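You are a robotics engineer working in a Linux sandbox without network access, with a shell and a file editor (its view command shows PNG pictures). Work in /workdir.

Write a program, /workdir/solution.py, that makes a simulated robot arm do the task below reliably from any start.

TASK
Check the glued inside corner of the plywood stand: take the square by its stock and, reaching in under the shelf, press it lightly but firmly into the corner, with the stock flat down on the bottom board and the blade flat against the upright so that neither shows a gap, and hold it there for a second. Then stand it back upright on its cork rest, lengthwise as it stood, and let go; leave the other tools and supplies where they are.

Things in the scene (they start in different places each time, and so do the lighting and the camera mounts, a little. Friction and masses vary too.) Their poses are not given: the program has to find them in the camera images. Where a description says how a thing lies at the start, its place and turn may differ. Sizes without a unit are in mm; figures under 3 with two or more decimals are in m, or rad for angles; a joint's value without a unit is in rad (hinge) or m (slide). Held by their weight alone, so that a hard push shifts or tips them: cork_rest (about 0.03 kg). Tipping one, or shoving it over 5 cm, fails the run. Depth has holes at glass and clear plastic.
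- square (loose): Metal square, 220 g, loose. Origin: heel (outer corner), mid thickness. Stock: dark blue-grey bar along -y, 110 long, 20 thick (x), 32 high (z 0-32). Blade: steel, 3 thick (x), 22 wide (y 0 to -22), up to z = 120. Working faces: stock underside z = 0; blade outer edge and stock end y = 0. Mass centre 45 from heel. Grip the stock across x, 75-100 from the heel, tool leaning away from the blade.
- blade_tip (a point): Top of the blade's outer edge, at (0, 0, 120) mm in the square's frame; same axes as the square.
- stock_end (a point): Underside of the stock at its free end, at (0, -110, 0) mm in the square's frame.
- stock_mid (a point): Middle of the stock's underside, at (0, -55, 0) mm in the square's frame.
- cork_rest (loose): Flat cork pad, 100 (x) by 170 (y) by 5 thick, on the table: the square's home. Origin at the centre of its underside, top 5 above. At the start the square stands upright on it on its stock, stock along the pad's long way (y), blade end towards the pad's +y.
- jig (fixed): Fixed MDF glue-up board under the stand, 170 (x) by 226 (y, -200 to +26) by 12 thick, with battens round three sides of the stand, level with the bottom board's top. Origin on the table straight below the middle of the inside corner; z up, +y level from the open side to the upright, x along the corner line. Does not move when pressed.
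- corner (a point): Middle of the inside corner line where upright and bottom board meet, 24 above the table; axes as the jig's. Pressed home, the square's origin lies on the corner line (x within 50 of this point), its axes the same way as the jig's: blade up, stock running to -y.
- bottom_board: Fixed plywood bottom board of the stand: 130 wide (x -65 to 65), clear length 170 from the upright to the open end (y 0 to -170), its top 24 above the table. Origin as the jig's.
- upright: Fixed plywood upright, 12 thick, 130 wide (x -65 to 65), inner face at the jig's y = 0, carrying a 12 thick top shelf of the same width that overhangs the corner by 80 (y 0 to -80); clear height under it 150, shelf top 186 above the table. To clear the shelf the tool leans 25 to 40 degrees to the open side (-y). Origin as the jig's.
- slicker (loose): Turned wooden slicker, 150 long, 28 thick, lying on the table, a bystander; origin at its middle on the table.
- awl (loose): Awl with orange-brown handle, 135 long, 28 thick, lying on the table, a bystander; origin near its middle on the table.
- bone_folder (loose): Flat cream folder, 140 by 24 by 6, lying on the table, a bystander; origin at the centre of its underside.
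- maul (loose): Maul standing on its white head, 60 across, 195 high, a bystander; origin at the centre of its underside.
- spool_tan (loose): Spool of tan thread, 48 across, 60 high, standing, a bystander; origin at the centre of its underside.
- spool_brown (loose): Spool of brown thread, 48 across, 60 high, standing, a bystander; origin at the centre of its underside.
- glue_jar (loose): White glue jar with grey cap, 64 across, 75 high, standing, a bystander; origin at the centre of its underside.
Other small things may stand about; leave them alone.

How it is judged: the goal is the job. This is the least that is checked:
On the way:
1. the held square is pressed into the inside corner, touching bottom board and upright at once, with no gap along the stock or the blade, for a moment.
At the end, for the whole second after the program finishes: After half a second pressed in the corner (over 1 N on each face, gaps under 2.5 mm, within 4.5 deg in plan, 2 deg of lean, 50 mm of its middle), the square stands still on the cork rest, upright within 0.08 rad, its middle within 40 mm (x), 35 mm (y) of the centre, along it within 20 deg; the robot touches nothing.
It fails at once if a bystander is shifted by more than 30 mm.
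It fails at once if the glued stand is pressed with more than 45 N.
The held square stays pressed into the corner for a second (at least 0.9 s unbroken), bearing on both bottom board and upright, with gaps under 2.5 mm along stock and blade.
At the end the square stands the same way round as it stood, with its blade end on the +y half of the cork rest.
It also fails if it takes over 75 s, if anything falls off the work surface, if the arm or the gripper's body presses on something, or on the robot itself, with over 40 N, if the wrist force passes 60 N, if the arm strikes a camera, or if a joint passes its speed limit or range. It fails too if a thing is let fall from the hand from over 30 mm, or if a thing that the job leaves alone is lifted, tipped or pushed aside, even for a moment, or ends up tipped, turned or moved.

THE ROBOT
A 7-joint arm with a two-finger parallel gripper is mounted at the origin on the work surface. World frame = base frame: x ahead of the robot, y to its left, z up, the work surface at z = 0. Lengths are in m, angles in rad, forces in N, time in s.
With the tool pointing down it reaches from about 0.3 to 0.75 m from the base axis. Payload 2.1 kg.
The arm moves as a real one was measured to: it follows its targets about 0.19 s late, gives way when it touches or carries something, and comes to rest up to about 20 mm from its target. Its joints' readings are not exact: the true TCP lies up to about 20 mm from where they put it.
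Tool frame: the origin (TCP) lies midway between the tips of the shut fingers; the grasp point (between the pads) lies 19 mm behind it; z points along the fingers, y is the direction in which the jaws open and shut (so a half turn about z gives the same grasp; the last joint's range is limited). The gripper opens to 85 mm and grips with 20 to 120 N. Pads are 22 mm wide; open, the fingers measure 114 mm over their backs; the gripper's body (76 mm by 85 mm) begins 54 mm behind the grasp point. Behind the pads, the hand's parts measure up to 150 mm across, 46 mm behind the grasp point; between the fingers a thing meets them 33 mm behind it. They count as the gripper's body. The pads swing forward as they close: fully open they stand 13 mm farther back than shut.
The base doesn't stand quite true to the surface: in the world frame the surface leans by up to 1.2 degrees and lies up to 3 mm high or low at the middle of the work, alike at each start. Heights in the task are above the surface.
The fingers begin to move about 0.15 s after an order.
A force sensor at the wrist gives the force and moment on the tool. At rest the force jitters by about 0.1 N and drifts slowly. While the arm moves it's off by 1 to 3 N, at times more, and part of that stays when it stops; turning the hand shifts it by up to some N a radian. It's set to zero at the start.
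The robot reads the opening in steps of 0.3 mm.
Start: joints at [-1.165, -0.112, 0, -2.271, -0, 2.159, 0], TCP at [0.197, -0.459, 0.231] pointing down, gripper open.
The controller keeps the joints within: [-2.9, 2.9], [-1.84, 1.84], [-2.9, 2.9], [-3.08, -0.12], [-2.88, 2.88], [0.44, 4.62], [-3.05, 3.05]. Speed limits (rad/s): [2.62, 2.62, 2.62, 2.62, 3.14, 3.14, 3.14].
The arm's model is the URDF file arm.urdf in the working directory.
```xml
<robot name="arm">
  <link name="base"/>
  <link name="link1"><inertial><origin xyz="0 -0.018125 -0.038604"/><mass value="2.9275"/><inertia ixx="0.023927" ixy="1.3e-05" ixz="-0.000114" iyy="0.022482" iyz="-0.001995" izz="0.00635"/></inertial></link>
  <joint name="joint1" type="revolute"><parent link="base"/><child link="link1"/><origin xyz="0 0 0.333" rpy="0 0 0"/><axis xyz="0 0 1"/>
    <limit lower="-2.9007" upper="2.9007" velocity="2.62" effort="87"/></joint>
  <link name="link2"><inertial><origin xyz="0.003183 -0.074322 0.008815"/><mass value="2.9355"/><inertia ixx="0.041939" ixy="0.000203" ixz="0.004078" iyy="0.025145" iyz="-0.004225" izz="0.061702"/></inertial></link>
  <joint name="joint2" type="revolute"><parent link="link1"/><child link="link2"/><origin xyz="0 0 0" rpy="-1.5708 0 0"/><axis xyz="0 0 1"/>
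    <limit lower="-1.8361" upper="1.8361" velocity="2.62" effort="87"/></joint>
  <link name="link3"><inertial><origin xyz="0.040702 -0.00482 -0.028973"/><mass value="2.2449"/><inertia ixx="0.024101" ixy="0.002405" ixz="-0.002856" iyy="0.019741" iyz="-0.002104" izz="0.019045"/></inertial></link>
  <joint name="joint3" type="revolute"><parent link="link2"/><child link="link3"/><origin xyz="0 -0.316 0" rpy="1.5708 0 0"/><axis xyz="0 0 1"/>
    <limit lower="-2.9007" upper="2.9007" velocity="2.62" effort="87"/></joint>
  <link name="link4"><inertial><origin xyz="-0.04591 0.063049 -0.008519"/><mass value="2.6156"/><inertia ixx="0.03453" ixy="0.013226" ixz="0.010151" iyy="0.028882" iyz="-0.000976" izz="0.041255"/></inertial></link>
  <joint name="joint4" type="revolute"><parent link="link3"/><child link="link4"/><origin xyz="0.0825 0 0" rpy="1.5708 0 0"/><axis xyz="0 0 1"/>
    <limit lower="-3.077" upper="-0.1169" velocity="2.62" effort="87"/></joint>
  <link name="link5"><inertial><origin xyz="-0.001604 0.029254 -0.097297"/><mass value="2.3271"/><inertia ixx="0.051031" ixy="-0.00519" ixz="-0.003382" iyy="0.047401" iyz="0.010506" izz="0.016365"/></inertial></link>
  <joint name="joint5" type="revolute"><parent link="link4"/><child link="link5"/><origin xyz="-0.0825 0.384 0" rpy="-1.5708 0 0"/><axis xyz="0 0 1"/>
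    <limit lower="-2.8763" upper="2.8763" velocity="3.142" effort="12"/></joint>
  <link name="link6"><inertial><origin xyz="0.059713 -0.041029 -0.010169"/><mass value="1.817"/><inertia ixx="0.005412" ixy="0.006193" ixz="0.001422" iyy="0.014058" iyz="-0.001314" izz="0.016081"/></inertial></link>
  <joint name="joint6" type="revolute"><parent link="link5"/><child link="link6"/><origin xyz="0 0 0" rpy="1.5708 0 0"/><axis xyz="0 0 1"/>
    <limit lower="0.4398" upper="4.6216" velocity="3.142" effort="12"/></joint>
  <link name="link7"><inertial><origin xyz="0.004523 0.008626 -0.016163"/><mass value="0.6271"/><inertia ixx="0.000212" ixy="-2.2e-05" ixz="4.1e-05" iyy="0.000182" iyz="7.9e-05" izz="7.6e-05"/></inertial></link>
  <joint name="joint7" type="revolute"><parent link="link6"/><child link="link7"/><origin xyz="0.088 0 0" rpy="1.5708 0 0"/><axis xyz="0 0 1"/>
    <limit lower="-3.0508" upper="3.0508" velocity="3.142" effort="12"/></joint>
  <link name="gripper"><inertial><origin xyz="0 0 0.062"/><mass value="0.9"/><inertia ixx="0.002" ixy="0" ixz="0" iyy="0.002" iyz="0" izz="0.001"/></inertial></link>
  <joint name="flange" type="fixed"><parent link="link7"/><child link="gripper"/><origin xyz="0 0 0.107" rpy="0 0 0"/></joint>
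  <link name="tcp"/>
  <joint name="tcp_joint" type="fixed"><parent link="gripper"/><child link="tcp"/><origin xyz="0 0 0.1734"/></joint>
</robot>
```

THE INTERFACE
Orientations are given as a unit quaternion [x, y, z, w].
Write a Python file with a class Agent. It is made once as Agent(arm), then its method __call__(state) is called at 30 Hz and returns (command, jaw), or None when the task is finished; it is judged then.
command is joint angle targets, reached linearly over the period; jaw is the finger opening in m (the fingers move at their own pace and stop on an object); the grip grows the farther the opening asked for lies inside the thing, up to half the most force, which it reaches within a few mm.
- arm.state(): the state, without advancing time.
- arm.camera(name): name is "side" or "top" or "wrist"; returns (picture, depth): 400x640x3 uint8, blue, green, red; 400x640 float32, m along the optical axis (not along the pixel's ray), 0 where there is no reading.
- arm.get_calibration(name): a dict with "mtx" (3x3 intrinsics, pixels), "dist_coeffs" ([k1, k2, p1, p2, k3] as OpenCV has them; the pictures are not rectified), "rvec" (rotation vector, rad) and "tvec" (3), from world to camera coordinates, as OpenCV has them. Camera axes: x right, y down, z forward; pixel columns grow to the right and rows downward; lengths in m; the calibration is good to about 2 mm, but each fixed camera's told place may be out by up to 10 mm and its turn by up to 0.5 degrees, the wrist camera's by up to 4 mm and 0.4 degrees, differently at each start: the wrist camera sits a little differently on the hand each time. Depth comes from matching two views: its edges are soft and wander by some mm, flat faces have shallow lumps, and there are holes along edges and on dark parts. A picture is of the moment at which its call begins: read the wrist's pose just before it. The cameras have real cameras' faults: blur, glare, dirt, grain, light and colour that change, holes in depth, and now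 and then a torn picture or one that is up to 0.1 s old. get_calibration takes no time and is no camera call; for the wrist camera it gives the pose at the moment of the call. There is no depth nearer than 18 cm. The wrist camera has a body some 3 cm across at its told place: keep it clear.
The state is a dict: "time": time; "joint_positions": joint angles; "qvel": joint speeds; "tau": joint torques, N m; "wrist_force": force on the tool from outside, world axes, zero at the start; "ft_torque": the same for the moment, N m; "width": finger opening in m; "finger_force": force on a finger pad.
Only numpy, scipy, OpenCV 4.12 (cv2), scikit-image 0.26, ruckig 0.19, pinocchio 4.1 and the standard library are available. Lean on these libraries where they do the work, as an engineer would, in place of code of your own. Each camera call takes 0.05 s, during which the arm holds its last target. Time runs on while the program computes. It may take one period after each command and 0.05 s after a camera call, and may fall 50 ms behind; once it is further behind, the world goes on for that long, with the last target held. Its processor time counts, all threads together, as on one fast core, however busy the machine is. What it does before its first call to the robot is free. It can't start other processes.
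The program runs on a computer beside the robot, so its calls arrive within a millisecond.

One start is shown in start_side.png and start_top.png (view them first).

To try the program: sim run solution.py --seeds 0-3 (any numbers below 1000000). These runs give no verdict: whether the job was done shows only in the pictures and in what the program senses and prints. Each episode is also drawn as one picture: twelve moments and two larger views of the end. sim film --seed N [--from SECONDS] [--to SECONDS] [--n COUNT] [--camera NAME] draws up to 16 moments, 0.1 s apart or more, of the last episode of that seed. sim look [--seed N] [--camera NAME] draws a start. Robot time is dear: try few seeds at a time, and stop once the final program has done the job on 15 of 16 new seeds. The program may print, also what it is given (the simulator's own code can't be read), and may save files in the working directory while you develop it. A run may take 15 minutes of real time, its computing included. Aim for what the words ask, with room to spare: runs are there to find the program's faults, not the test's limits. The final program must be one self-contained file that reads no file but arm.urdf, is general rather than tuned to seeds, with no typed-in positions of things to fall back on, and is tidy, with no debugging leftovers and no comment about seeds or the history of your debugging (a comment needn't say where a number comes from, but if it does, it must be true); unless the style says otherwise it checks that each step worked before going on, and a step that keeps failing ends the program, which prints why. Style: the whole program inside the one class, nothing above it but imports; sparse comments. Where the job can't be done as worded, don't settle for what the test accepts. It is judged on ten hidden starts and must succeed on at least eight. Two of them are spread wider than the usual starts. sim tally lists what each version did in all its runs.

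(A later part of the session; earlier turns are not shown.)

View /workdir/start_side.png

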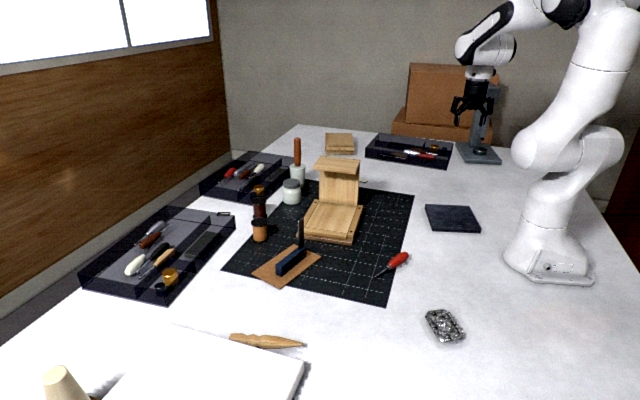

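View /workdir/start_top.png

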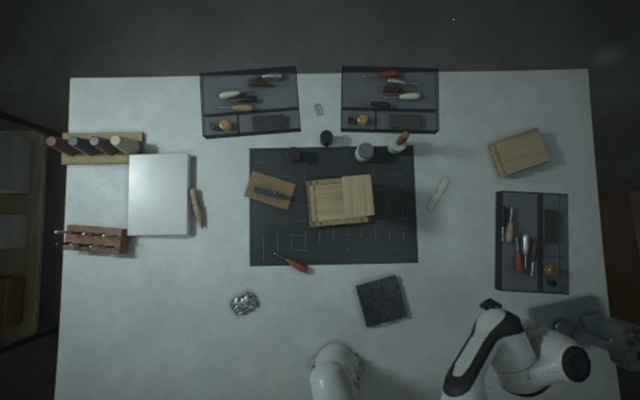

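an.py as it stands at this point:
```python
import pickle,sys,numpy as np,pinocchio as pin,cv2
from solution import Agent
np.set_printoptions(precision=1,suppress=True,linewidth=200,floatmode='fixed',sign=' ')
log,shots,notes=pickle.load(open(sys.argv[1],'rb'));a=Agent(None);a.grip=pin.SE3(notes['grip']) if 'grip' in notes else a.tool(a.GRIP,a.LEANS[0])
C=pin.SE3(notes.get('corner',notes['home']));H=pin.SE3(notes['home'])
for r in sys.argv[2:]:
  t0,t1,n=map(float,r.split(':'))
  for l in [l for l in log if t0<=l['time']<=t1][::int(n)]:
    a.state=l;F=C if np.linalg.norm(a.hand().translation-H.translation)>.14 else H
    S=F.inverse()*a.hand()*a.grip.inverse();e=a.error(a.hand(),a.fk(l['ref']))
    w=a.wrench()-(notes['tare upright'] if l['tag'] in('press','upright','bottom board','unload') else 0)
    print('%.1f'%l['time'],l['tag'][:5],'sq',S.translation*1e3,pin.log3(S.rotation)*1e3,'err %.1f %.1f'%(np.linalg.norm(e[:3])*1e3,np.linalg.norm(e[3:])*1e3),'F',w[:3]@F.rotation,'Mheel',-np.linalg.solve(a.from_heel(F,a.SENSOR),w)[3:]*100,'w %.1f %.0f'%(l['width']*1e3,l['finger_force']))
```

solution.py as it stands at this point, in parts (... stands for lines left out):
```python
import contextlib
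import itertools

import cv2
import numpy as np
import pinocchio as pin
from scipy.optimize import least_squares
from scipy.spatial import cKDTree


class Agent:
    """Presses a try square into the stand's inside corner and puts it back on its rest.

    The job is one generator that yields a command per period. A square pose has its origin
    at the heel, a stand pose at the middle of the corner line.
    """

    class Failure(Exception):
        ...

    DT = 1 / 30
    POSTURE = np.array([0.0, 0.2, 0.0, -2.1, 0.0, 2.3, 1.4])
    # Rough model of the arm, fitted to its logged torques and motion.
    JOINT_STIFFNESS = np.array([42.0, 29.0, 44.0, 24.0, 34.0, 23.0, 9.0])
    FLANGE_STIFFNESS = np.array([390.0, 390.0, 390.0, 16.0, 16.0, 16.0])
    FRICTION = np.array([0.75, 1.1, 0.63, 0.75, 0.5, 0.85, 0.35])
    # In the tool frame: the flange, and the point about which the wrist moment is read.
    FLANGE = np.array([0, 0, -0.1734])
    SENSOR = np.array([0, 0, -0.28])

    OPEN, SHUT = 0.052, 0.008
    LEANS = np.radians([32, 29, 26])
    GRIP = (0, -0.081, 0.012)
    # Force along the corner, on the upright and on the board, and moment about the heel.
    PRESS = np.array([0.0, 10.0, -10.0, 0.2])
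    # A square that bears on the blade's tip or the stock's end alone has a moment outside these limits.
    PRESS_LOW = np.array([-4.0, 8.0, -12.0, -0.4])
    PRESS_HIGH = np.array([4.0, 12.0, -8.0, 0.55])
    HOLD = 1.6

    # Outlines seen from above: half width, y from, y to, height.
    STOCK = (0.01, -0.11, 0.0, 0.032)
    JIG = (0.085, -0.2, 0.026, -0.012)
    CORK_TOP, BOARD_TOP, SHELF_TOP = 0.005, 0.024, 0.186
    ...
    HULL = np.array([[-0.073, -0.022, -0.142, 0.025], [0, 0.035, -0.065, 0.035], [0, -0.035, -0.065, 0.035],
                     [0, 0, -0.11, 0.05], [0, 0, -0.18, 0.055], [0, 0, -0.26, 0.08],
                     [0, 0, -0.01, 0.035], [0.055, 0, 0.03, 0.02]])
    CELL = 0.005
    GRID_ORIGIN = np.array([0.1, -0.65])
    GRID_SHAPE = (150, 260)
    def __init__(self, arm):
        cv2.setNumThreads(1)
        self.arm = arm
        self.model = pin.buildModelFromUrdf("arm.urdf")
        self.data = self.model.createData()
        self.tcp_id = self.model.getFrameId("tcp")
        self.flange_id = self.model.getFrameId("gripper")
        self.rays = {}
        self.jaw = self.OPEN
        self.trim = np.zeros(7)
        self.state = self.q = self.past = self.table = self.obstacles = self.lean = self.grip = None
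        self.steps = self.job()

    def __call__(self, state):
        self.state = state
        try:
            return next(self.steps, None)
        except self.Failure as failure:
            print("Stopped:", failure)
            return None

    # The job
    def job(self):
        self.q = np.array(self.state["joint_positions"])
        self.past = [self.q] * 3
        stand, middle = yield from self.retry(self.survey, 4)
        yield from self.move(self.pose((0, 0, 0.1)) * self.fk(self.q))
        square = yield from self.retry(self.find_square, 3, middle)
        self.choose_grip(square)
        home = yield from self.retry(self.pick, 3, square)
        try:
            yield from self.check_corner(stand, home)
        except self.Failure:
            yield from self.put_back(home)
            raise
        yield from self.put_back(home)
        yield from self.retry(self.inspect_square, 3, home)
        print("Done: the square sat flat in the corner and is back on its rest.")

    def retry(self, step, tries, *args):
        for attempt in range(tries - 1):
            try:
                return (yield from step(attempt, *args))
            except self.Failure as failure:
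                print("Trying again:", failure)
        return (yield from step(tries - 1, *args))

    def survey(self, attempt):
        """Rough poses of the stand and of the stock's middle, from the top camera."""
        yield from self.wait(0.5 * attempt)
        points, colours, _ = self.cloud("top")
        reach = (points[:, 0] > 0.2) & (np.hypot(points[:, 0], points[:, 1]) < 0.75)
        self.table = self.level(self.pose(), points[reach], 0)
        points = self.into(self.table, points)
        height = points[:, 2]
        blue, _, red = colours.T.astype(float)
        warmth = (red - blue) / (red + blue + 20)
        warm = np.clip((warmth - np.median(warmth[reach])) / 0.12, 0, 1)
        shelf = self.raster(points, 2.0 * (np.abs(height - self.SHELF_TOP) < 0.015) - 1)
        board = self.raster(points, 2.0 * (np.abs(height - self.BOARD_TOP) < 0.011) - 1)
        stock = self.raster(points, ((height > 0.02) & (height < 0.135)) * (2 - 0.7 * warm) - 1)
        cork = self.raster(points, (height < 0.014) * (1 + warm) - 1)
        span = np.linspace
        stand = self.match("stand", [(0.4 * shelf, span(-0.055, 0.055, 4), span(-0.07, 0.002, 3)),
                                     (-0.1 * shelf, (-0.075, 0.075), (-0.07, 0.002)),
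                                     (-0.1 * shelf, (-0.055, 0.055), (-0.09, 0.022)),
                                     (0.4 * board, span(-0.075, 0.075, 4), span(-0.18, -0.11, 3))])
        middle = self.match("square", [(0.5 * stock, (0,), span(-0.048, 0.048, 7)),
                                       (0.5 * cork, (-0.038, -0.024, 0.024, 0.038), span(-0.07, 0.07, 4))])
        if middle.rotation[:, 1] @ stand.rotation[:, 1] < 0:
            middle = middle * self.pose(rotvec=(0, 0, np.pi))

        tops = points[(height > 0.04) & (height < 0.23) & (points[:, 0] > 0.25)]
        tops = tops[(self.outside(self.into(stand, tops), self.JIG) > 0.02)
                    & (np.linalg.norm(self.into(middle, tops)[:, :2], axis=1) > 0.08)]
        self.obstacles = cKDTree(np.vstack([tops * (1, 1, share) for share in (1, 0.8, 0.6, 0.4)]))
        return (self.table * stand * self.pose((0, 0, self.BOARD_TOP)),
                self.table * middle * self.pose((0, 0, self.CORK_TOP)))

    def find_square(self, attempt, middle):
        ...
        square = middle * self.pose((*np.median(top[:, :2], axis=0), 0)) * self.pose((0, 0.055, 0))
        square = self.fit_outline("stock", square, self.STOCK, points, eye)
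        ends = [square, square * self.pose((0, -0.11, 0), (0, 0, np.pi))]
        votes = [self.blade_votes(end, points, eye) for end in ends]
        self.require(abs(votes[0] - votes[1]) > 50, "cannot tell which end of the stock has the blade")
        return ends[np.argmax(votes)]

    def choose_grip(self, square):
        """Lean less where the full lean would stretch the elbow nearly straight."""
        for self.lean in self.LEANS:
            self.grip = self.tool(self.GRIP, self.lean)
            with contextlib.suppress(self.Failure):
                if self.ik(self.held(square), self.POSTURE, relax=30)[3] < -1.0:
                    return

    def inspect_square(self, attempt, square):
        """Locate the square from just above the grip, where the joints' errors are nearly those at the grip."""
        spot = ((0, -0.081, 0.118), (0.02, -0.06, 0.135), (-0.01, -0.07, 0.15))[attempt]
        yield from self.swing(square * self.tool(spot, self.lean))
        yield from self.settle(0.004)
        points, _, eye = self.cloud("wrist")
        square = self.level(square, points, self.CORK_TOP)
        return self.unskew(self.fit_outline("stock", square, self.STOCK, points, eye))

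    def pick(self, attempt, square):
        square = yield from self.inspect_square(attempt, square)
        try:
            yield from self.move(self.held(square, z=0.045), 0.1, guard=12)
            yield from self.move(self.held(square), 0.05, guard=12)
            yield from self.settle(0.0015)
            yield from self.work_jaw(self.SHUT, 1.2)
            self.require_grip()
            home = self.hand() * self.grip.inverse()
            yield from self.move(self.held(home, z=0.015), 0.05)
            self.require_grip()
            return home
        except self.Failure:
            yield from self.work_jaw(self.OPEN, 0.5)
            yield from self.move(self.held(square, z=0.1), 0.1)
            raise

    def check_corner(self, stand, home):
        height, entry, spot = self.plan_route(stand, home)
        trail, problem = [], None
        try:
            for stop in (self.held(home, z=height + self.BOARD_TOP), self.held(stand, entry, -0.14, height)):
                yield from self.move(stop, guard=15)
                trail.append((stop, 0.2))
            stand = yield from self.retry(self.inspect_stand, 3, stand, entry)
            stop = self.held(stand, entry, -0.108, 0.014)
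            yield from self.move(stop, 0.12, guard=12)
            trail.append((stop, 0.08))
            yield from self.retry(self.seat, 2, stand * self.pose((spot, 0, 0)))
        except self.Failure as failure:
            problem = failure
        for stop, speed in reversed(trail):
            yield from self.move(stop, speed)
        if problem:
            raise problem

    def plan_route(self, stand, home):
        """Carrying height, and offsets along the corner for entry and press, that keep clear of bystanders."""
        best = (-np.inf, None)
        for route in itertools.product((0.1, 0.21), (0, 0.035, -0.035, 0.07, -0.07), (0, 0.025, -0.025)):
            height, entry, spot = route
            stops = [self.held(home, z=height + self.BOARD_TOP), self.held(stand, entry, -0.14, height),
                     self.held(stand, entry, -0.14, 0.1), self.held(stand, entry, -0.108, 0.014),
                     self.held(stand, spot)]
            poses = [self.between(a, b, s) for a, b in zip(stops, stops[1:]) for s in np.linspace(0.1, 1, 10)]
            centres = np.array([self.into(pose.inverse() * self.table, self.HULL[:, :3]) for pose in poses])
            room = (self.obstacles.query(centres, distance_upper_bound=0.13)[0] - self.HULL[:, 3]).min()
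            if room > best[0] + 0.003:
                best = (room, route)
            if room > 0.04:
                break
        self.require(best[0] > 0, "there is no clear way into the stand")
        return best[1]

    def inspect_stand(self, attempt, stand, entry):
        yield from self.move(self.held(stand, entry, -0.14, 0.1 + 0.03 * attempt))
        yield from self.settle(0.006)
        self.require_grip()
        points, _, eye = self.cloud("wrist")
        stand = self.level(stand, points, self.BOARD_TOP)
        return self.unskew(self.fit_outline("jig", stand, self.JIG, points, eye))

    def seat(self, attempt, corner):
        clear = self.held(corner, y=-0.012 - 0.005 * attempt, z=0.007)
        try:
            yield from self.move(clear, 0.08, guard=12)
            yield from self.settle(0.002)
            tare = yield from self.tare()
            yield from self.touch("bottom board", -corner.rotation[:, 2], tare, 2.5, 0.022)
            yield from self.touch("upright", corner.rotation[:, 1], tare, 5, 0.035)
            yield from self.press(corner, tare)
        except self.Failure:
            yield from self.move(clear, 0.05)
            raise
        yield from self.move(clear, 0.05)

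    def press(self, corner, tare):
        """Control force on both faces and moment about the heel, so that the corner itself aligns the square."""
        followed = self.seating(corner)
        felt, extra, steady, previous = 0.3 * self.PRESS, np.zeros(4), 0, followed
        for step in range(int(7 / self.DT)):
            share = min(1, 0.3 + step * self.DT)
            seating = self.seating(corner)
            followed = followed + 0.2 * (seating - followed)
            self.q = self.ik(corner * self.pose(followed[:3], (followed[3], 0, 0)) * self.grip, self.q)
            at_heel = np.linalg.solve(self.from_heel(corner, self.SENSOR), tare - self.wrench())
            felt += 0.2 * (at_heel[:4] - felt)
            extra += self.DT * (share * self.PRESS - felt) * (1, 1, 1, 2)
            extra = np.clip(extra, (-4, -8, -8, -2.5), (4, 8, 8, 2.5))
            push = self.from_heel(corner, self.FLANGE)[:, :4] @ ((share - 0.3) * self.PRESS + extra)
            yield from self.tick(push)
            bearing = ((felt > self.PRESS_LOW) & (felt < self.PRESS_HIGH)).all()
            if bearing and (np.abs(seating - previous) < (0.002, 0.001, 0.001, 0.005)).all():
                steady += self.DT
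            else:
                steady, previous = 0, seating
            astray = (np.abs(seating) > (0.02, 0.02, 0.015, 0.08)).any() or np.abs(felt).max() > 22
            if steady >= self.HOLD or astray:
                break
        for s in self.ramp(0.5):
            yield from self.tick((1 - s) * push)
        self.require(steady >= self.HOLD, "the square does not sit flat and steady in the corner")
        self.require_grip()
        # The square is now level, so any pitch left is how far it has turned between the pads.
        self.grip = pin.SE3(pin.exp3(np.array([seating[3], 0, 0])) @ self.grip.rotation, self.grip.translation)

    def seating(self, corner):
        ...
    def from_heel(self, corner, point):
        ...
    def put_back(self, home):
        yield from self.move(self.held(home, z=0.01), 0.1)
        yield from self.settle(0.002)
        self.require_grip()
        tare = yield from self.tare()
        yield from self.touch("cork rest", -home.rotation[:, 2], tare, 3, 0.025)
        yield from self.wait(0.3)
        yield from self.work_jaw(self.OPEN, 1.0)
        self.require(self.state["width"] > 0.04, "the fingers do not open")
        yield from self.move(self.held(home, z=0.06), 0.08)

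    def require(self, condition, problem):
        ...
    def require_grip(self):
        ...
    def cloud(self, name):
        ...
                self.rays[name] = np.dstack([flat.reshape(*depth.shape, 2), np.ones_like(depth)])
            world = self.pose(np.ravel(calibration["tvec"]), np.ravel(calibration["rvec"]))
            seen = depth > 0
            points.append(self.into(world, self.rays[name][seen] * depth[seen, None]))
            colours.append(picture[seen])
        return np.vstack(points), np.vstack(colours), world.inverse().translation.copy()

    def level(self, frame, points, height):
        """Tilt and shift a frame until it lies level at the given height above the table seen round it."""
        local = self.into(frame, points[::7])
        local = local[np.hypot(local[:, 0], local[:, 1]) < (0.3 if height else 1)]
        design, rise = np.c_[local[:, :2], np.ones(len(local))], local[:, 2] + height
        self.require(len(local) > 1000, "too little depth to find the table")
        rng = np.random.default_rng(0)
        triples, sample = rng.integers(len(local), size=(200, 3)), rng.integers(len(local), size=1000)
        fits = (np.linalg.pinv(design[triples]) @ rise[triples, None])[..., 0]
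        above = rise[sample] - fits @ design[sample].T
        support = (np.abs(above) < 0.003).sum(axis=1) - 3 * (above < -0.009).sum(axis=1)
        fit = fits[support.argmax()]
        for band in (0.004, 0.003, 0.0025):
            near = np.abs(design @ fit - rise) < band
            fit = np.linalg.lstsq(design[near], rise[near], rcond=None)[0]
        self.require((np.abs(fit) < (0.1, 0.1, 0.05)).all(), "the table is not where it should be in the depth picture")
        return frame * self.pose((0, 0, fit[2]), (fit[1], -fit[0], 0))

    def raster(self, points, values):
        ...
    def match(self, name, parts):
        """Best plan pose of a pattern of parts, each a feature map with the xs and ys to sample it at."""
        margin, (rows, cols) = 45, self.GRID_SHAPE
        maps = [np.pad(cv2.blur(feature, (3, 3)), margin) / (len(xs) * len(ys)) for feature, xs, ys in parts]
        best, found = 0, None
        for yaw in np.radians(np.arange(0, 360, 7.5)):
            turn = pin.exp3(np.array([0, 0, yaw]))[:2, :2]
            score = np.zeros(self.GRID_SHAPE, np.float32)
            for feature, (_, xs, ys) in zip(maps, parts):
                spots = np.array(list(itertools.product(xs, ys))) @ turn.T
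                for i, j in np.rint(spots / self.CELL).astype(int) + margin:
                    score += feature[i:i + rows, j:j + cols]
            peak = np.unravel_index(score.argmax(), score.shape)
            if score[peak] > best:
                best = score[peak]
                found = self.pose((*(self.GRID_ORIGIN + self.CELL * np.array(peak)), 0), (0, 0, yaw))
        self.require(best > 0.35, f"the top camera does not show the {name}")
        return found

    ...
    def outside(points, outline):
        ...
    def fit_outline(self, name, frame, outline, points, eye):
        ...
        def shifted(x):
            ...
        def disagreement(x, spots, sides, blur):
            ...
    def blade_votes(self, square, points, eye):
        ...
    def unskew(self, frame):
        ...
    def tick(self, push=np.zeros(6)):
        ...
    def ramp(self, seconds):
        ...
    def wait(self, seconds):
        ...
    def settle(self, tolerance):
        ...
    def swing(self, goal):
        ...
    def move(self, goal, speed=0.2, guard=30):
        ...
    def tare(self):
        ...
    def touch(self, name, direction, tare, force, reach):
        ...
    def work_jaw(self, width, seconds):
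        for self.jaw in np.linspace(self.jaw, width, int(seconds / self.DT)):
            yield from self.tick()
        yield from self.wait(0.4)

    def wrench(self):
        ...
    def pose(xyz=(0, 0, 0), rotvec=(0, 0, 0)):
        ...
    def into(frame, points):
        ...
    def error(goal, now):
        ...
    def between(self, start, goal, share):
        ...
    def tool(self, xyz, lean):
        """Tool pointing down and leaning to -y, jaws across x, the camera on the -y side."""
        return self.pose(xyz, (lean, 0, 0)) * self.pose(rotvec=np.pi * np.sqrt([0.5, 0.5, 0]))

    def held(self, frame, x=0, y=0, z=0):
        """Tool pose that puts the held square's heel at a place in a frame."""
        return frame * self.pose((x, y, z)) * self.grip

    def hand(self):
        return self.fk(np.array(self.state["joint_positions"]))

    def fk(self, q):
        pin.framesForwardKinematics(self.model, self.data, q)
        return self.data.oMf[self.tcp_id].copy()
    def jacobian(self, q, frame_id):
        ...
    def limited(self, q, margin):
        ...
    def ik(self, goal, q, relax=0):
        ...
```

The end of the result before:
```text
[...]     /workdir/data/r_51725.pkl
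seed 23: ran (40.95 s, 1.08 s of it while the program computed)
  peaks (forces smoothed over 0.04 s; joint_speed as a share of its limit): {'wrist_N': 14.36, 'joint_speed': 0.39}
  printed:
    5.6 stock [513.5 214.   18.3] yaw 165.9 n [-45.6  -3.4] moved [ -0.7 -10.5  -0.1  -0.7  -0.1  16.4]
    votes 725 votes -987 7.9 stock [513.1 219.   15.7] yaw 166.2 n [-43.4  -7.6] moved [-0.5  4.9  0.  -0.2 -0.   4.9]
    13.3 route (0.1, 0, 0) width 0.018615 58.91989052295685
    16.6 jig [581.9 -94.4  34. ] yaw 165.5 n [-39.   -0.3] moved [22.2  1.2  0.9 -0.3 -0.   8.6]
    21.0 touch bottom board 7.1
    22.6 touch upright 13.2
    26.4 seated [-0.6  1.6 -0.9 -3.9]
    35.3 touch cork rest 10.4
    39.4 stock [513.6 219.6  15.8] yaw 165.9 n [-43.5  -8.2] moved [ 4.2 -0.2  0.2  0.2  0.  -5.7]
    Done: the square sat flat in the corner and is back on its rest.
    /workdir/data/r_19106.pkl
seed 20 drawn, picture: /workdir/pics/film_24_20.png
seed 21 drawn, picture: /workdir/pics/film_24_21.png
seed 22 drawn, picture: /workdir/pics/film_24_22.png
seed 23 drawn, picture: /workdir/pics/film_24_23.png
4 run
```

```bash
cd /workdir; python3 - <<'E'
s=open('solution.py').read()
def rep(a,b):
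    global s
    assert a in s,a
    s=s.replace(a,b)
rep("best > 0.35","best > 0.45")
rep("def level(self, frame, points, height):","def level(self, frame, points, height, radius=0.3):")
rep("(0.3 if height else 1)","radius");rep("points[reach], 0)","points[reach], 0, radius=0.75)")
rep("""        for self.lean in self.LEANS:
            self.grip = self.tool(self.GRIP, self.lean)
""","""        for lean in self.LEANS:
            self.lean, self.grip = lean, self.tool(self.GRIP, lean)
""")
rep("""        for self.jaw in np.linspace(self.jaw, width, int(seconds / self.DT)):
""","""        for opening in np.linspace(self.jaw, width, int(seconds / self.DT)):
            self.jaw = opening
""")
rep("""            yield from self.move(clear, 0.08, guard=12)
            yield from self.settle(0.002)
""","""            yield from self.move(clear, 0.08, guard=12)
            yield from self.settle(0.003)
            corner = self.correct_lean(corner)
            yield from self.move(self.held(corner, y=-0.012, z=0.006), guard=12)
            yield from self.settle(0.002)
""")
rep("""    def press(self""",'''    def correct_lean(self, corner):
        """The joints' errors change on the way in, so take the sideways lean from the table again."""
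        points, _, _ = self.cloud("wrist")
        with contextlib.suppress(self.Failure):
            change = corner.inverse() * self.level(corner, points, self.BOARD_TOP)
            lean = pin.log3(change.rotation)[1]
            if abs(lean) < 0.025 and abs(change.translation[2]) < 0.008:
                return corner * self.pose(rotvec=(0, lean, 0))
        return corner

    def press(self''')
rep("self.held(home, z=0.01), 0.1)","self.held(home, z=0.006), 0.1)")
rep("""        # The square is now level""","""        print(f"Held for {steady:.1f} s with {felt[1]:.1f} N towards the upright, {-felt[2]:.1f} N towards the board "
              f"and {felt[3]:.2f} N m about the heel.")
        # The square is now level""")
rep("""        except self.Failure:
            yield from self.put_back(home)
            raise
""","""        except self.Failure as failure:
            print("Putting the square back:", failure)
            yield from self.put_back(home)
            raise
""")
open('solution.py','w').write(s)
E
cat > t8.py <<'E'
import numpy as np
from solution import Agent
class K(Agent):
    def tick(s,push=0):
        s.v=max(s.v,abs(s.q-s.state['joint_positions']).max()*30);s.state['joint_positions']=s.q;yield
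rng=np.random.default_rng(1);vs=[];bad=0
for i in range(120):
    a=K(None);a.q=np.array([-1.165,-.112,0,-2.271,0,2.159,0]);a.v=0;a.state=dict(joint_positions=a.q,wrist_force=np.zeros(3),ft_torque=np.zeros(3))
    m=rng.uniform((.41,.15,143),(.67,.34,217));t=rng.uniform((.43,-.26,152),(.70,-.05,208))
    M=a.pose((*m[:2],.015),(0,0,np.radians(m[2])));S=M*a.pose((0,.055,0));T=a.pose((*t[:2],.03),(0,0,np.radians(t[2])));k=0
    try:
        list(a.swing(M*a.tool((.08*-np.sign(M.rotation[:,0]@M.translation),.045,.25),.1)));a.choose_grip(S);k=1;list(a.swing(a.held(S,z=.106)))
        for g in [a.held(S),a.held(S,z=.124),a.held(T,0,-.14,.1),a.held(T,0,-.108,.014),a.held(T)]: k+=1;list(a.move(g))
        vs.append(a.v)
    except a.Failure: print(k,m.round(2),np.hypot(*m[:2]).round(2),t.round(2))
print(len(vs),max(vs))
E
OMP_NUM_THREADS=1 python3 t8.py; cat solution.py wrap.py > dev.py; sim run dev.py --seeds 24-25
```

```text
4 [  0.66   0.3  192.7 ] 0.72 [ 6.6000e-01 -6.0000e-02  1.5327e+02]
4 [  0.47   0.23 177.28] 0.52 [  0.67  -0.19 153.2 ]
4 [  0.44   0.22 168.1 ] 0.5 [  0.67  -0.17 156.59]
1 [  0.65   0.27 151.64] 0.7 [  0.46  -0.16 157.16]
4 [  0.58   0.28 155.12] 0.65 [  0.44  -0.25 206.01]
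4 [4.3000e-01 1.9000e-01 2.1638e+02] 0.47 [ 6.3000e-01 -8.0000e-02  1.5477e+02]
4 [  0.6    0.26 174.32] 0.65 [ 6.8000e-01 -8.0000e-02  1.6437e+02]
4 [  0.46   0.26 200.56] 0.53 [ 6.8000e-01 -8.0000e-02  1.5959e+02]
4 [4.7e-01 1.6e-01 2.0e+02] 0.5 [  0.69  -0.21 161.11]
4 [  0.52   0.3  160.36] 0.6 [ 6.6000e-01 -1.1000e-01  1.6325e+02]
4 [  0.52   0.2  191.24] 0.56 [ 6.9000e-01 -9.0000e-02  1.6797e+02]
4 [  0.52   0.2  168.4 ] 0.56 [ 7.0000e-01 -6.0000e-02  1.5669e+02]
108 1.276426374160804
seed 24: ran (39.29 s, 0.96 s of it while the program computed)
  peaks (forces smoothed over 0.04 s; joint_speed as a share of its limit): {'wrist_N': 13.2, 'joint_speed': 0.39}
  printed:
    5.7 stock [518.6 147.5  11.9] yaw 160.8 n [-40.4  -7.5] moved [ -5.9  -7.3  -0.3   3.    0.6 -73.2]
    votes 681 votes -943 7.7 stock [518.2 149.6   8.1] yaw 160.8 n [-37.3 -15.5] moved [-0.5  2.1  0.  -0.  -0.   1.1]
    13.0 route (0.1, 0, 0) width 0.01887 59.084147214889526
    15.9 jig [ 580.2 -130.7   25.4] yaw 178.0 n [-29.7 -13.6] moved [ 20.2 -10.2   0.5   1.    0.5 -33.7]
    21.1 touch bottom board 5.2
    22.8 touch upright 13.6
    25.3 seated [-0.9  2.3  0.3 -7.1]
    Held for 1.6 s with 10.5 N towards the upright, 9.9 N towards the board and 0.06 N m about the heel.
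    33.6 touch cork rest 6.3
    37.7 stock [516.5 150.    8.1] yaw 161.9 n [-37.1 -15.6] moved [ 2.1  0.1  0.1 -0.7 -0.3 17.7]
    Done: the square sat flat in the corner and is back on its rest.
    /workdir/data/r_47666.pkl
seed 25: ran (38.78 s, 0.85 s of it while the program computed)
  peaks (forces smoothed over 0.04 s; joint_speed as a share of its limit): {'wrist_N': 13.24, 'joint_speed': 0.37}
  printed:
    4.8 stock [579.1 167.9  16.9] yaw 199.8 n [-36.2  -3.2] moved [ 7.8 -6.7  0.3 -3.  -0.3 84. ]
    votes 685 votes -913 6.7 stock [577.4 178.3  15.9] yaw 200.4 n [-26.5 -16.5] moved [-1.7 10.4  0.1 -0.3 -0.2  9.7]
    12.1 route (0.1, 0, 0) width 0.01887 58.32244634628296
    15.4 jig [ 560.7 -167.3   29.3] yaw 173.8 n [-28.9 -12.6] moved [25.6 -1.8  0.7 -0.6 -0.3 22.3]
    20.5 touch bottom board 6.2
    22.1 touch upright 13.0
    24.6 seated [-1.2  1.8 -0.5 -6.6]
    Held for 1.6 s with 10.8 N towards the upright, 9.8 N towards the board and -0.06 N m about the heel.
    33.2 touch cork rest 6.1
    37.3 stock [576.  178.   15.9] yaw 200.9 n [-27.1 -16.6] moved [ 1.  -0.   0.  -0.2 -0.1  7.8]
    Done: the square sat flat in the corner and is back on its rest.
    /workdir/data/r_42535.pkl
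seed 24 drawn, picture: /workdir/pics/film_26_24.png
seed 25 drawn, picture: /workdir/pics/film_26_25.png
2 run
```

```bash
cd /workdir; python3 - <<'E'
s=open('solution.py').read()
def rep(a,b):
    global s
    assert a in s,a
    s=s.replace(a,b)
i=s.index("    def choose_grip");j=s.index("    def inspect_square")
s=s[:i]+'''    def choose_grip(self, square, stand):
        """Lean less where the full lean would stretch the elbow nearly straight."""
        for lean in self.LEANS:
            self.lean, self.grip = lean, self.tool(self.GRIP, lean)
            at_stand = max(self.spare_reach(self.held(stand, x, *self.LOOK)) for x in (-0.07, 0.07))
            if self.spare_reach(self.held(square)) > 0.02 and at_stand > 0.03:
                return

'''+s[j:]
rep("self.choose_grip(square)","self.choose_grip(square, stand)")
rep("    GRIP = (0, -0.081, 0.012)\n","""    GRIP = (0, -0.081, 0.012)
    # The heel's y and z in the stand's frame for looking at the jig, and for going in under the shelf.
    LOOK, ENTRY = (-0.14, 0.1), (-0.108, 0.014)
""")
rep("entry, -0.108, 0.014)","entry, *self.ENTRY)");rep("entry, -0.14, 0.1)","entry, *self.LOOK)");rep("entry, -0.14, height","entry, self.LOOK[0], height");rep("-0.14, 0.1 + 0.03","self.LOOK[0], self.LOOK[1] + 0.03")
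rep("(0, 0.035, -0.035, 0.07, -0.07)","(0, 0.035, -0.035, 0.07, -0.07, 0.1, -0.1)")
rep("""            if room > best[0] + 0.003""","""            room = min(room, *map(self.spare_reach, stops[1:]))
            if room > best[0] + 0.003""")
rep("for entry and press, that keep clear of bystanders.","for entry and press: in reach, clear of bystanders.")
rep("""    def hand(self):""",'''    def spare_reach(self, goal):
        """How much farther from the shoulder the wrist could go."""
        x, y, z = goal.inverse().act(np.array([0, 0, 0.333])) - self.WRIST
        return 0.715 - np.hypot(np.hypot(x, y) - 0.088, z)

    def hand(self):''')
rep("SENSOR","WRIST");rep("and the point about which the wrist moment is read","and the last joint's origin, about which the wrist moment is read")
open('solution.py','w').write(s)
E
sed -i 's/a.SENSOR/a.WRIST/' an.py
python3 - <<'E'
s=open('t8.py').read()
s=s.replace("    try:\n","    from scipy.spatial import cKDTree\n    a.table=a.pose();a.obstacles=cKDTree([[5,5,5]]);C=a.pose((-.025,0,0))*T*a.pose(rotvec=(0,0,rng.uniform(-.08,.08)))\n    try:\n").replace("choose_grip(S)","choose_grip(S,C)")
s=s.replace("        for g in [","        h,e,p=a.plan_route(C,S)\n        for g in [").replace("a.held(T,0,-.14,.1),a.held(T,0,-.108,.014),a.held(T)","a.held(C,e,-.14,.1),a.held(T,e,-.108,.014),a.held(T,p)")
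open('t8.py','w').write(s)
E
OMP_NUM_THREADS=1 python3 t8.py; python3 an.py data/r_47666.pkl 20:27:8
cat > t9.py <<'E'
import pickle,sys,numpy as np,pinocchio as pin,cv2
from solution import Agent
np.set_printoptions(precision=1,suppress=True)
class Arm:
    def __init__(s,c,fr): s.c=c;s.fr=iter(fr)
    def get_calibration(s,n): return s.c
    def camera(s,n): return next(s.fr)
out=[]
for f in sys.argv[1:]:
    log,shots,notes=pickle.load(open(f,'rb'));a=Agent(None);T=pin.SE3(notes['corner']);k=notes['pressed']
    n,s,c,fr=shots[k];a.arm=Arm(c,[fr,fr]);a.state=s;p,_,_=a.cloud('wrist');print(pin.log6(a.level(T,p,.024).inverse()*a.hand()*pin.SE3(notes['grip']).inverse()).vector*1e3)
    ims=[cv2.resize(((shots[i][3][0][180:400,200:330]/255.)**.6*255).astype('u1'),None,fx=2.5,fy=2.5) for i in (7,k)]
    n,s,c,fr=shots[k+1];u,v=cv2.projectPoints(T.translation[None].copy(),*[np.array(c[x]) for x in('rvec','tvec','mtx','dist_coeffs')])[0].ravel().astype(int)
    out.append(np.hstack(ims+[cv2.resize(fr[0][v-60:v+50,u-55:u+55],(550,550),interpolation=2)]))
cv2.imwrite('m.png',np.vstack(out))
E
python3 t9.py data/r_47666.pkl data/r_42535.pkl data/r_19106.pkl
```

View /workdir/m.png

```text
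1 [  0.64   0.23 149.07] 0.68 [ 6.8000e-01 -1.3000e-01  1.5854e+02]
1 [  0.65   0.28 154.89] 0.71 [ 5.5000e-01 -1.7000e-01  1.8741e+02]
1 [  0.61   0.33 159.74] 0.69 [  0.47  -0.19 156.63]
3 [  0.6    0.3  151.06] 0.67 [ 6.900e-01 -1.200e-01  1.555e+02]
1 [  0.66   0.31 143.72] 0.73 [ 5.6000e-01 -1.4000e-01  2.0173e+02]
115 1.279233948473113
20.0  sq [  0.4 -12.4   6.4] [ 0.7  1.6  4.2] err 0.9 4.6 F [-0.1 -0.2 -2.1] Mheel [54.8 -3.3  5.1] w 18.9 59
20.3  sq [  0.5 -12.2   6.4] [ 0.7  1.5  3.9] err 0.9 4.2 F [ 0.1 -0.4 -1.9] Mheel [53.1 -7.5 -0.3] w 18.9 59
20.5 botto sq [  0.5 -12.2   6.2] [ 0.2  1.5  2.9] err 1.6 3.3 F [-0.0  0.0  0.2] Mheel [ 5.4  1.6  1.7] w 18.9 59
20.8 botto sq [  1.2 -11.4   3.5] [ 2.6 -2.5  2.6] err 2.2 4.5 F [-0.2  0.1  0.1] Mheel [ 4.2  6.8  5.7] w 18.9 59
21.1 botto sq [  0.2 -11.5   1.3] [ 2.1 -2.3  3.7] err 2.8 4.8 F [ 1.0 -0.4  3.4] Mheel [24.6  3.8 -4.6] w 18.9 59
21.3 uprig sq [  0.2 -10.4   1.3] [ 2.0 -1.8  1.8] err 0.3 3.2 F [ 0.0 -0.7  0.3] Mheel [-19.9  -1.9   0.3] w 18.9 59
21.6 uprig sq [-0.2 -6.7  1.5] [ 1.1  1.0 -3.8] err 0.8 4.1 F [-0.2  0.0 -0.1] Mheel [-3.8  5.3  3.4] w 18.9 59
21.9 uprig sq [-0.7 -4.0  1.5] [ 0.1  1.2 -3.9] err 1.1 4.1 F [ 0.2  0.2  0.1] Mheel [ 7.3 -8.4 -5.0] w 18.9 59
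22.1 uprig sq [-0.6 -1.5  1.3] [-0.4  0.6 -3.8] err 1.2 3.8 F [-0.2 -0.7  1.2] Mheel [-3.3  6.4  5.6] w 18.9 59
22.4 uprig sq [-0.8  1.8  1.1] [-1.2  0.4 -4.0] err 1.3 4.2 F [ 0.0 -1.3  2.2] Mheel [-0.9  2.9  2.5] w 18.9 59
22.7 uprig sq [-0.9  2.0  0.9] [-3.0  1.8 -2.6] err 3.7 4.4 F [ 0.3 -4.2  2.8] Mheel [-18.4   8.3  11.8] w 18.9 59
22.9 press sq [-1.3  1.7  0.6] [-7.4  2.9 -0.1] err 0.5 3.8 F [ 0.1 -4.1  0.8] Mheel [-12.6  10.0  24.5] w 18.9 59
23.2 press sq [-1.3  1.8  0.6] [-7.4  2.3  0.3] err 0.0 2.4 F [ 0.3 -4.3  2.8] Mheel [-31.6   1.6   7.7] w 18.9 59
23.5 press sq [-1.1  2.1  0.4] [-7.3  2.0 -0.1] err 0.2 2.0 F [ 0.1 -8.1  6.7] Mheel [-18.9   4.5  14.6] w 18.9 60
23.7 press sq [-1.0  2.2  0.3] [-7.2  1.7 -0.2] err 0.1 1.8 F [  0.1 -10.1   9.3] Mheel [  0.4   4.0  14.6] w 19.1 60
24.0 press sq [-1.0  2.2  0.3] [-7.2  1.7 -0.2] err 0.0 1.7 F [  0.3 -10.5   9.8] Mheel [ 0.8 -0.6 10.1] w 19.1 60
24.3 press sq [-1.0  2.2  0.3] [-7.2  1.7 -0.3] err 0.0 1.7 F [ -0.0 -10.6  10.2] Mheel [  6.4   9.6  17.5] w 19.1 60
24.5 press sq [-1.0  2.2  0.3] [-7.1  1.7 -0.3] err 0.0 1.7 F [  0.1 -10.5  10.0] Mheel [  6.0   1.0  13.0] w 19.1 60
24.8 press sq [-1.0  2.3  0.3] [-7.1  1.6 -0.3] err 0.0 1.7 F [ -0.3 -10.6  10.1] Mheel [  7.2   5.0  19.2] w 19.1 60
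25.1 press sq [-0.9  2.2  0.3] [-7.1  1.6 -0.3] err 0.0 1.7 F [ -0.4 -10.8   9.9] Mheel [-0.6  7.5 19.4] w 19.1 60
25.4 unloa sq [-0.9  2.2  0.3] [-7.1  1.6 -0.3] err 0.0 1.6 F [ -0.7 -10.4   9.7] Mheel [-0.1  8.3 22.6] w 19.1 60
25.7 unloa sq [-1.0  2.0  0.3] [-7.2  1.6  0.0] err 0.2 1.6 F [-0.7 -8.0  9.0] Mheel [  2.0   6.5  21.9] w 19.1 60
26.0 out sq [-1.4  1.7  0.5] [-7.5  2.0  0.6] err 0.7 2.2 F [ 0.4 -3.2  2.3] Mheel [26.2 -1.1 14.7] w 18.9 60
26.2 out sq [-0.4  1.1  1.1] [-5.8 -1.1  0.1] err 1.7 2.7 F [-0.0  0.3 -0.9] Mheel [ 53.8 -14.4  -7.8] w 18.9 59
26.5 out sq [ 0.5 -7.4  3.0] [-5.2 -3.6  6.1] err 2.5 12.1 F [ 0.1 -1.0 -2.4] Mheel [29.0 -9.3 -2.3] w 18.9 59
26.8 out sq [  0.2 -11.8   5.7] [-3.8  1.3  5.2] err 1.1 9.7 F [ 0.1 -0.3 -2.4] Mheel [44.0 -5.2  3.8] w 18.9 59
[-0.9  2.3 -0.2 -9.2  2.9 -0.4]
[-1.2  1.8  0.5 -6.7  3.1  0.5]
[-0.6  1.6 -0.4 -5.   8.9  1.7]
```

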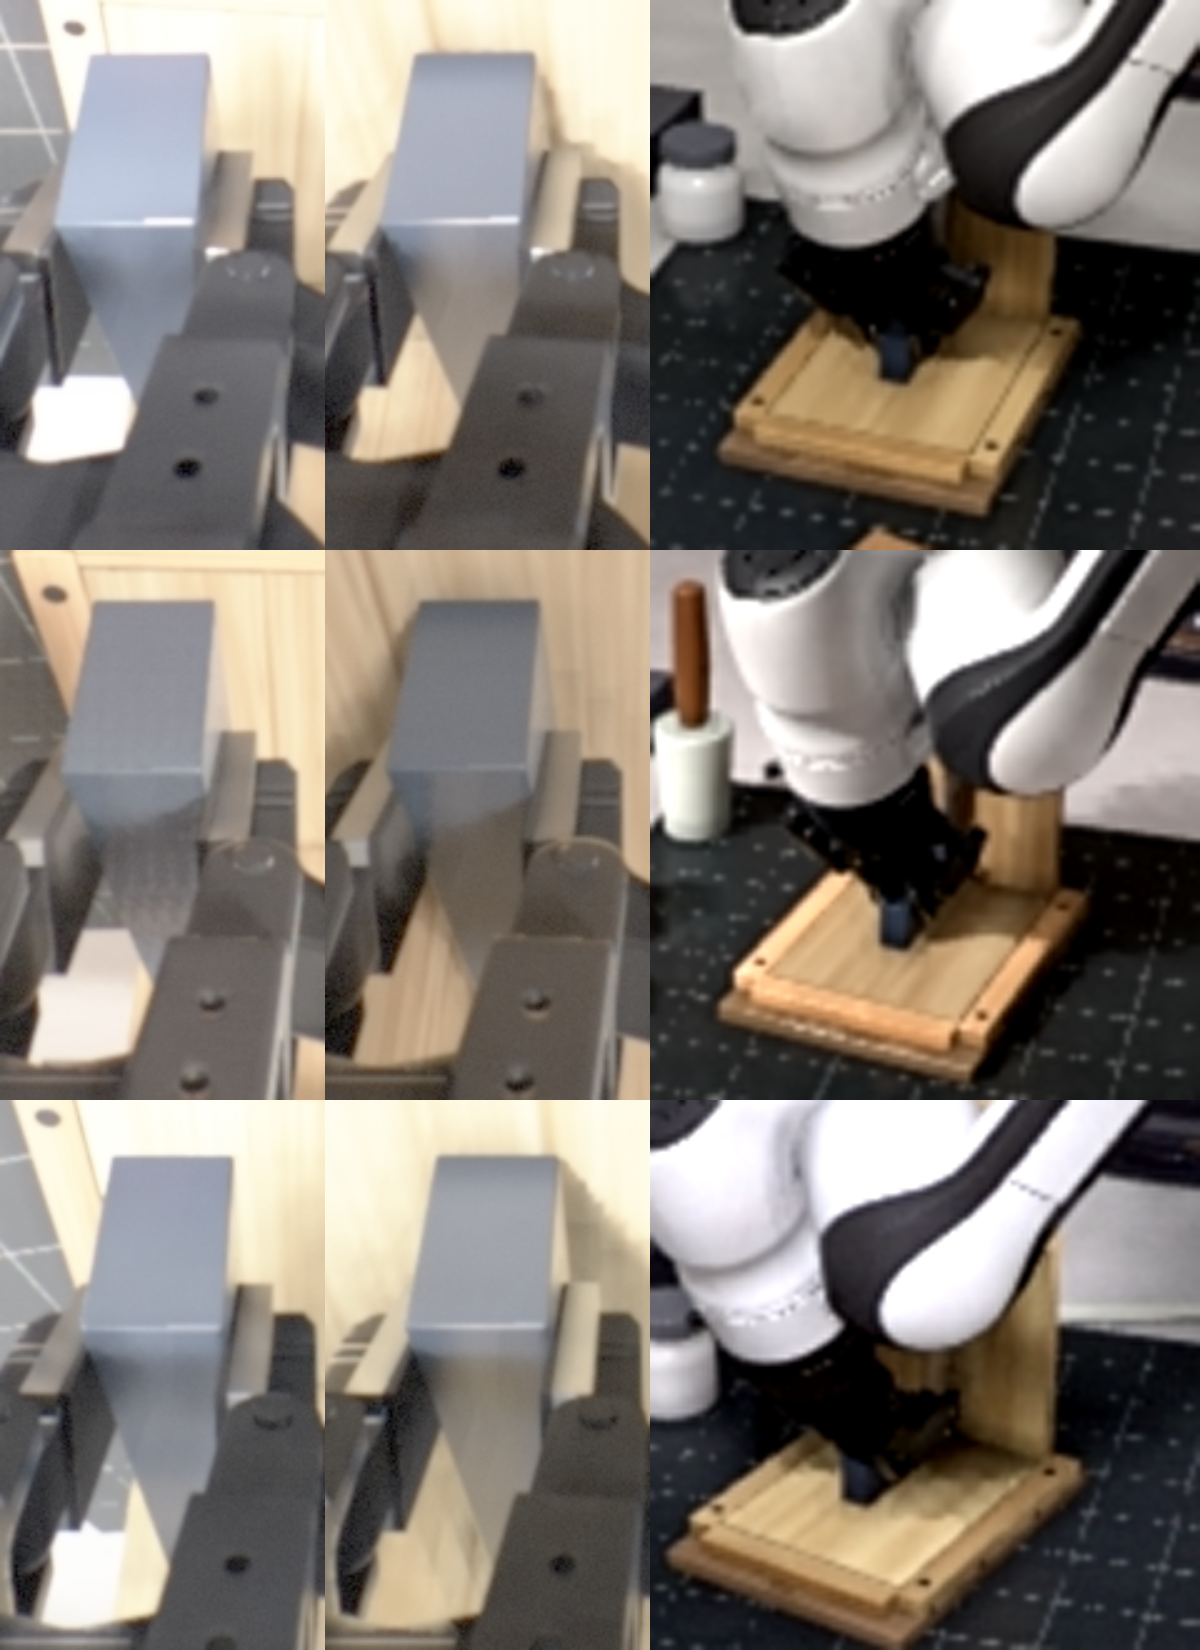

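```bash
cd /workdir; python3 - <<'E'
s=open('solution.py').read()
def rep(a,b):
    global s
    assert a in s,a
    s=s.replace(a,b)
rep("""    LEANS = np.radians([32, 29, 26])
    GRIP = (0, -0.081, 0.012)
""","""    # Grips in order of choice: lean in degrees, and the TCP's y on the stock.
    GRIPS = ((32, -0.081), (29, -0.081), (26, -0.081), (25, -0.074))
""")
rep("""        for lean in self.LEANS:
            self.lean, self.grip = lean, self.tool(self.GRIP, lean)
""","""        for lean, y in self.GRIPS:
            self.grip = self.tool((0, y, 0.012), np.radians(lean))
""")
rep("self.obstacles = self.lean = self.grip","self.obstacles = self.grip")
rep("((0, -0.081, 0.118), (0.02, -0.06, 0.135), (-0.01, -0.07, 0.15))","((0, 0, 0.106), (0.02, 0.02, 0.125), (-0.01, 0.01, 0.14))")
rep("square * self.tool(spot, self.lean)","self.held(square, *spot)")
rep("self.held(home, z=height + self.BOARD_TOP)","self.held(home, 0, 0.015, height + self.BOARD_TOP)")
rep("""            for stop in (self.held(home, 0, 0.015, height + self.BOARD_TOP), self.held(stand, entry, self.LOOK[0], height)):
""","""            for stop in self.carry_stops(stand, home, height, entry):
""")
i=s.index("            stops = [self.held(home");j=s.index("            poses = [")
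s=s[:i]+"""            stops = self.carry_stops(stand, home, height, entry) + [
                self.held(stand, entry, *self.LOOK), self.held(stand, entry, *self.ENTRY), self.held(stand, spot)]
"""+s[j:]
rep("    def plan_route(","""    def carry_stops(self, stand, home, height, entry):
        return [self.held(home, 0, 0.015, height + self.BOARD_TOP), self.held(stand, entry, self.LOOK[0], height)]

    def plan_route(""")
open('solution.py','w').write(s)
E
sed -i 's/ if .grip. in notes else a.tool(a.GRIP,a.LEANS\[0\])//' an.py
OMP_NUM_THREADS=1 python3 t8.py; cat solution.py wrap.py > cal.py; cat >> cal.py <<'E'
    GRIPS=Base.GRIPS[-1:]
    pr=plan_route
    def plan_route(s,*a): s.pr(*a); return (.21,.1,.025)
E
sim run cal.py --seeds 10; python3 an.py data/r_8787.pkl 17:30:12; awk 'length>120' solution.py
```

```text
1 [  0.65   0.28 154.89] 0.71 [ 5.5000e-01 -1.7000e-01  1.8741e+02]
1 [  0.61   0.33 159.74] 0.69 [  0.47  -0.19 156.63]
1 [  0.66   0.31 143.72] 0.73 [ 5.6000e-01 -1.4000e-01  2.0173e+02]
117 1.279233948473113
seed 10: ran (42.48 s, 0.58 s of it while the program computed)
  peaks (forces smoothed over 0.04 s; joint_speed as a share of its limit): {'wrist_N': 15.1, 'joint_speed': 0.37}
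  printed:
    4.5 stock [531.4 114.   11.9] yaw 194.9 n [-36.7   1. ] moved [ 3.2 -8.3  0.1  0.  -0.  -1. ]
    votes 567 votes -730 6.2 stock [529.4 123.8  11.3] yaw 194.9 n [-29.1 -16.7] moved [-2.   9.7  0.1  0.   0.  -1. ]
    11.6 route (0.1, 0.035, 0) width 0.01887 58.89678776264191
    15.7 jig [ 673.4 -160.8   31.7] yaw 166.3 n [-30.7  -4.7] moved [18.6 -4.9  0.5 -0.7 -0.1 23.9]
    20.8 touch bottom board 0.6
    22.7 touch upright 16.3
    26.5 seated [-0.5  4.8  4.2 -0.2]
    Held for 1.6 s with 10.2 N towards the upright, 10.0 N towards the board and -0.03 N m about the heel.
    36.8 touch cork rest 6.4
    40.9 stock [528.4 123.5  11.3] yaw 194.9 n [-29.9 -16.5] moved [ 1.1 -1.2  0.   0.   0.  -1.1]
    Done: the square sat flat in the corner and is back on its rest.
    /workdir/data/r_8787.pkl
seed 10 drawn, picture: /workdir/pics/film_27_10.png
1 run
17.0  sq [-29.9 167.0  29.0] [   8.0   -1.7 -501.2] err 1.2 4.4 F [ 0.1  0.3 -3.2] Mheel [ 25.6 -17.9   3.2] w 18.9 59
17.4  sq [-30.9 167.5  27.5] [   7.9    1.4 -498.6] err 1.7 3.7 F [-0.1 -0.1 -1.9] Mheel [ 39.6 -27.0   1.7] w 18.9 59
17.8  sq [ 65.9 -92.7  13.6] [-0.8  7.5 -6.5] err 2.4 6.7 F [ 0.1 -0.4 -1.9] Mheel [42.0 -6.2  1.8] w 18.9 59
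18.2  sq [ 39.6 -59.1  12.0] [ 5.4  8.5 -2.1] err 2.7 6.3 F [-0.7  1.0 -2.4] Mheel [ 62.0  13.4  15.7] w 18.9 59
18.6  sq [ 13.8 -27.7   9.1] [ 3.1  7.2 -0.9] err 1.6 3.5 F [ 0.3 -0.3 -3.3] Mheel [ 12.7 -14.7  -5.1] w 18.9 59
19.0  sq [  0.9 -13.4   7.3] [ 1.6  6.7 -0.5] err 0.3 1.9 F [-0.2  0.2 -2.4] Mheel [42.8 -3.2  3.8] w 18.9 59
19.5  sq [  0.1 -12.9   7.0] [ 1.3  6.7 -0.3] err 0.9 1.6 F [-0.1  0.1 -2.3] Mheel [44.0 -3.6  2.0] w 18.9 59
19.9  sq [ -0.7 -12.8   5.9] [-1.2  3.9  1.5] err 0.9 3.8 F [-0.0  0.1 -2.2] Mheel [43.8 -6.6  0.1] w 18.9 59
20.3  sq [ -0.7 -12.3   5.6] [-0.2  2.8  0.7] err 0.8 2.9 F [ 0.2 -0.0 -1.8] Mheel [ 42.3 -11.6  -1.1] w 18.9 59
20.7 botto sq [ -0.5 -12.2   5.2] [ 0.2  2.4  0.7] err 1.7 2.5 F [ 0.3 -0.3  2.2] Mheel [ 7.1  3.9  3.6] w 18.9 59
21.1 uprig sq [-1.2 -9.9  5.4] [ 1.0  1.4  1.0] err 1.2 1.9 F [ 0.2 -0.3  1.4] Mheel [12.5 -2.0 -2.2] w 18.9 59
21.5 uprig sq [-1.2 -5.4  5.4] [ 2.4 -0.9 -1.3] err 1.4 2.9 F [-0.4 -0.7  0.6] Mheel [-17.1  10.5   7.7] w 18.9 59
21.9 uprig sq [-1.1 -0.5  5.3] [ 1.4 -1.1 -1.2] err 1.3 2.1 F [-0.2 -0.2  1.8] Mheel [ 11.5   4.5   5.6] w 18.9 59
22.3 uprig sq [-0.6  3.5  5.0] [-1.2 -0.0 -1.1] err 1.5 1.6 F [-0.4 -1.3  2.0] Mheel [-4.5  9.2  7.3] w 18.9 59
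22.7 press sq [-0.7  4.1  4.5] [-4.3  1.5  2.3] err 0.6 5.1 F [-0.4 -6.1  1.3] Mheel [-60.7   8.3   8.5] w 18.9 59
23.1 press sq [-0.8  3.8  4.4] [-6.5  1.8  1.9] err 0.2 2.7 F [-0.1 -4.8  3.3] Mheel [-42.4  -4.7   3.0] w 18.9 59
23.5 press sq [-0.5  4.6  3.8] [-5.9  0.8  0.8] err 0.4 1.1 F [ -0.3 -10.0   8.9] Mheel [-40.0  11.5  10.8] w 18.9 60
23.9 press sq [-0.5  4.7  3.8] [-5.7  0.6  0.9] err 0.1 1.1 F [ -0.4 -11.3   9.9] Mheel [-30.7   9.6  15.1] w 18.9 60
24.3 press sq [-0.5  4.8  3.8] [-5.2  0.4  1.2] err 0.1 1.3 F [ -0.1 -12.5   9.9] Mheel [-32.8   4.1  12.3] w 18.9 60
24.7 press sq [-0.5  4.9  3.9] [-3.5 -0.1  2.9] err 0.2 3.1 F [ -0.6 -12.1   9.9] Mheel [-21.4   0.8  22.9] w 18.9 60
25.1 press sq [-0.5  4.8  4.1] [-1.4 -1.2  4.4] err 0.3 4.7 F [ -0.7 -11.4  10.1] Mheel [-8.4 -3.7 23.2] w 18.9 60
25.5 press sq [-0.6  4.8  4.2] [-0.3 -1.3  4.3] err 0.3 4.5 F [ -0.6 -10.7  10.1] Mheel [-2.9  5.2 23.7] w 18.9 60
25.9 press sq [-0.5  4.8  4.2] [-0.3 -1.1  3.9] err 0.3 4.1 F [ -0.2 -10.6   9.9] Mheel [-7.5  3.2 17.9] w 18.9 60
26.3 press sq [-0.6  4.8  4.2] [-0.3 -0.8  3.3] err 0.2 3.4 F [ -0.1 -10.2  10.0] Mheel [-4.7 10.8 17.7] w 18.9 60
26.8 unloa sq [-0.6  4.7  4.2] [-0.2 -0.5  2.7] err 0.2 2.8 F [  0.2 -10.0   9.2] Mheel [-10.9   5.2  13.7] w 18.9 60
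27.2 out sq [-1.0  4.1  4.5] [-1.6  1.0  1.3] err 0.8 2.1 F [ 0.7 -3.5  1.1] Mheel [ 1.5 -5.6  9.2] w 18.9 59
27.6 out sq [ 0.8  0.3  5.5] [ 0.1  0.5 -5.3] err 4.0 5.8 F [ 0.1  0.4 -1.8] Mheel [38.4 -9.5 -2.4] w 18.9 59
28.0 out sq [  1.4 -10.9   7.1] [-0.2  3.9 -3.3] err 1.5 3.9 F [ 0.1  0.0 -2.3] Mheel [40.8 -9.9 -0.7] w 18.9 59
28.4 out sq [  1.9 -14.2   6.8] [-0.7  5.3 -2.7] err 2.6 2.9 F [ 0.1  0.3 -2.5] Mheel [ 40.5 -11.9  -0.1] w 18.9 59
28.8 out sq [ 18.9 -40.4   5.9] [-4.2  5.1 -2.9] err 3.8 5.2 F [-0.7  0.2 -2.8] Mheel [ 37.2  13.5  15.9] w 18.9 59
29.2 out sq [ 47.1 -75.2   9.7] [-2.7  4.9 -3.1] err 2.7 4.2 F [ 0.8  0.1 -2.3] Mheel [ 43.3 -25.1 -11.8] w 18.9 59
29.6 out sq [-32.3 177.4  26.8] [  10.7    1.5 -500.7] err 1.0 2.2 F [ 0.3  0.3 -2.3] Mheel [ 43.1 -32.8  -0.9] w 18.9 59
30.0 out sq [-30.4 168.8  27.3] [   9.7    2.0 -500.3] err 0.7 2.5 F [ 0.1  0.3 -2.1] Mheel [ 44.3 -28.6   2.2] w 18.9 59
```

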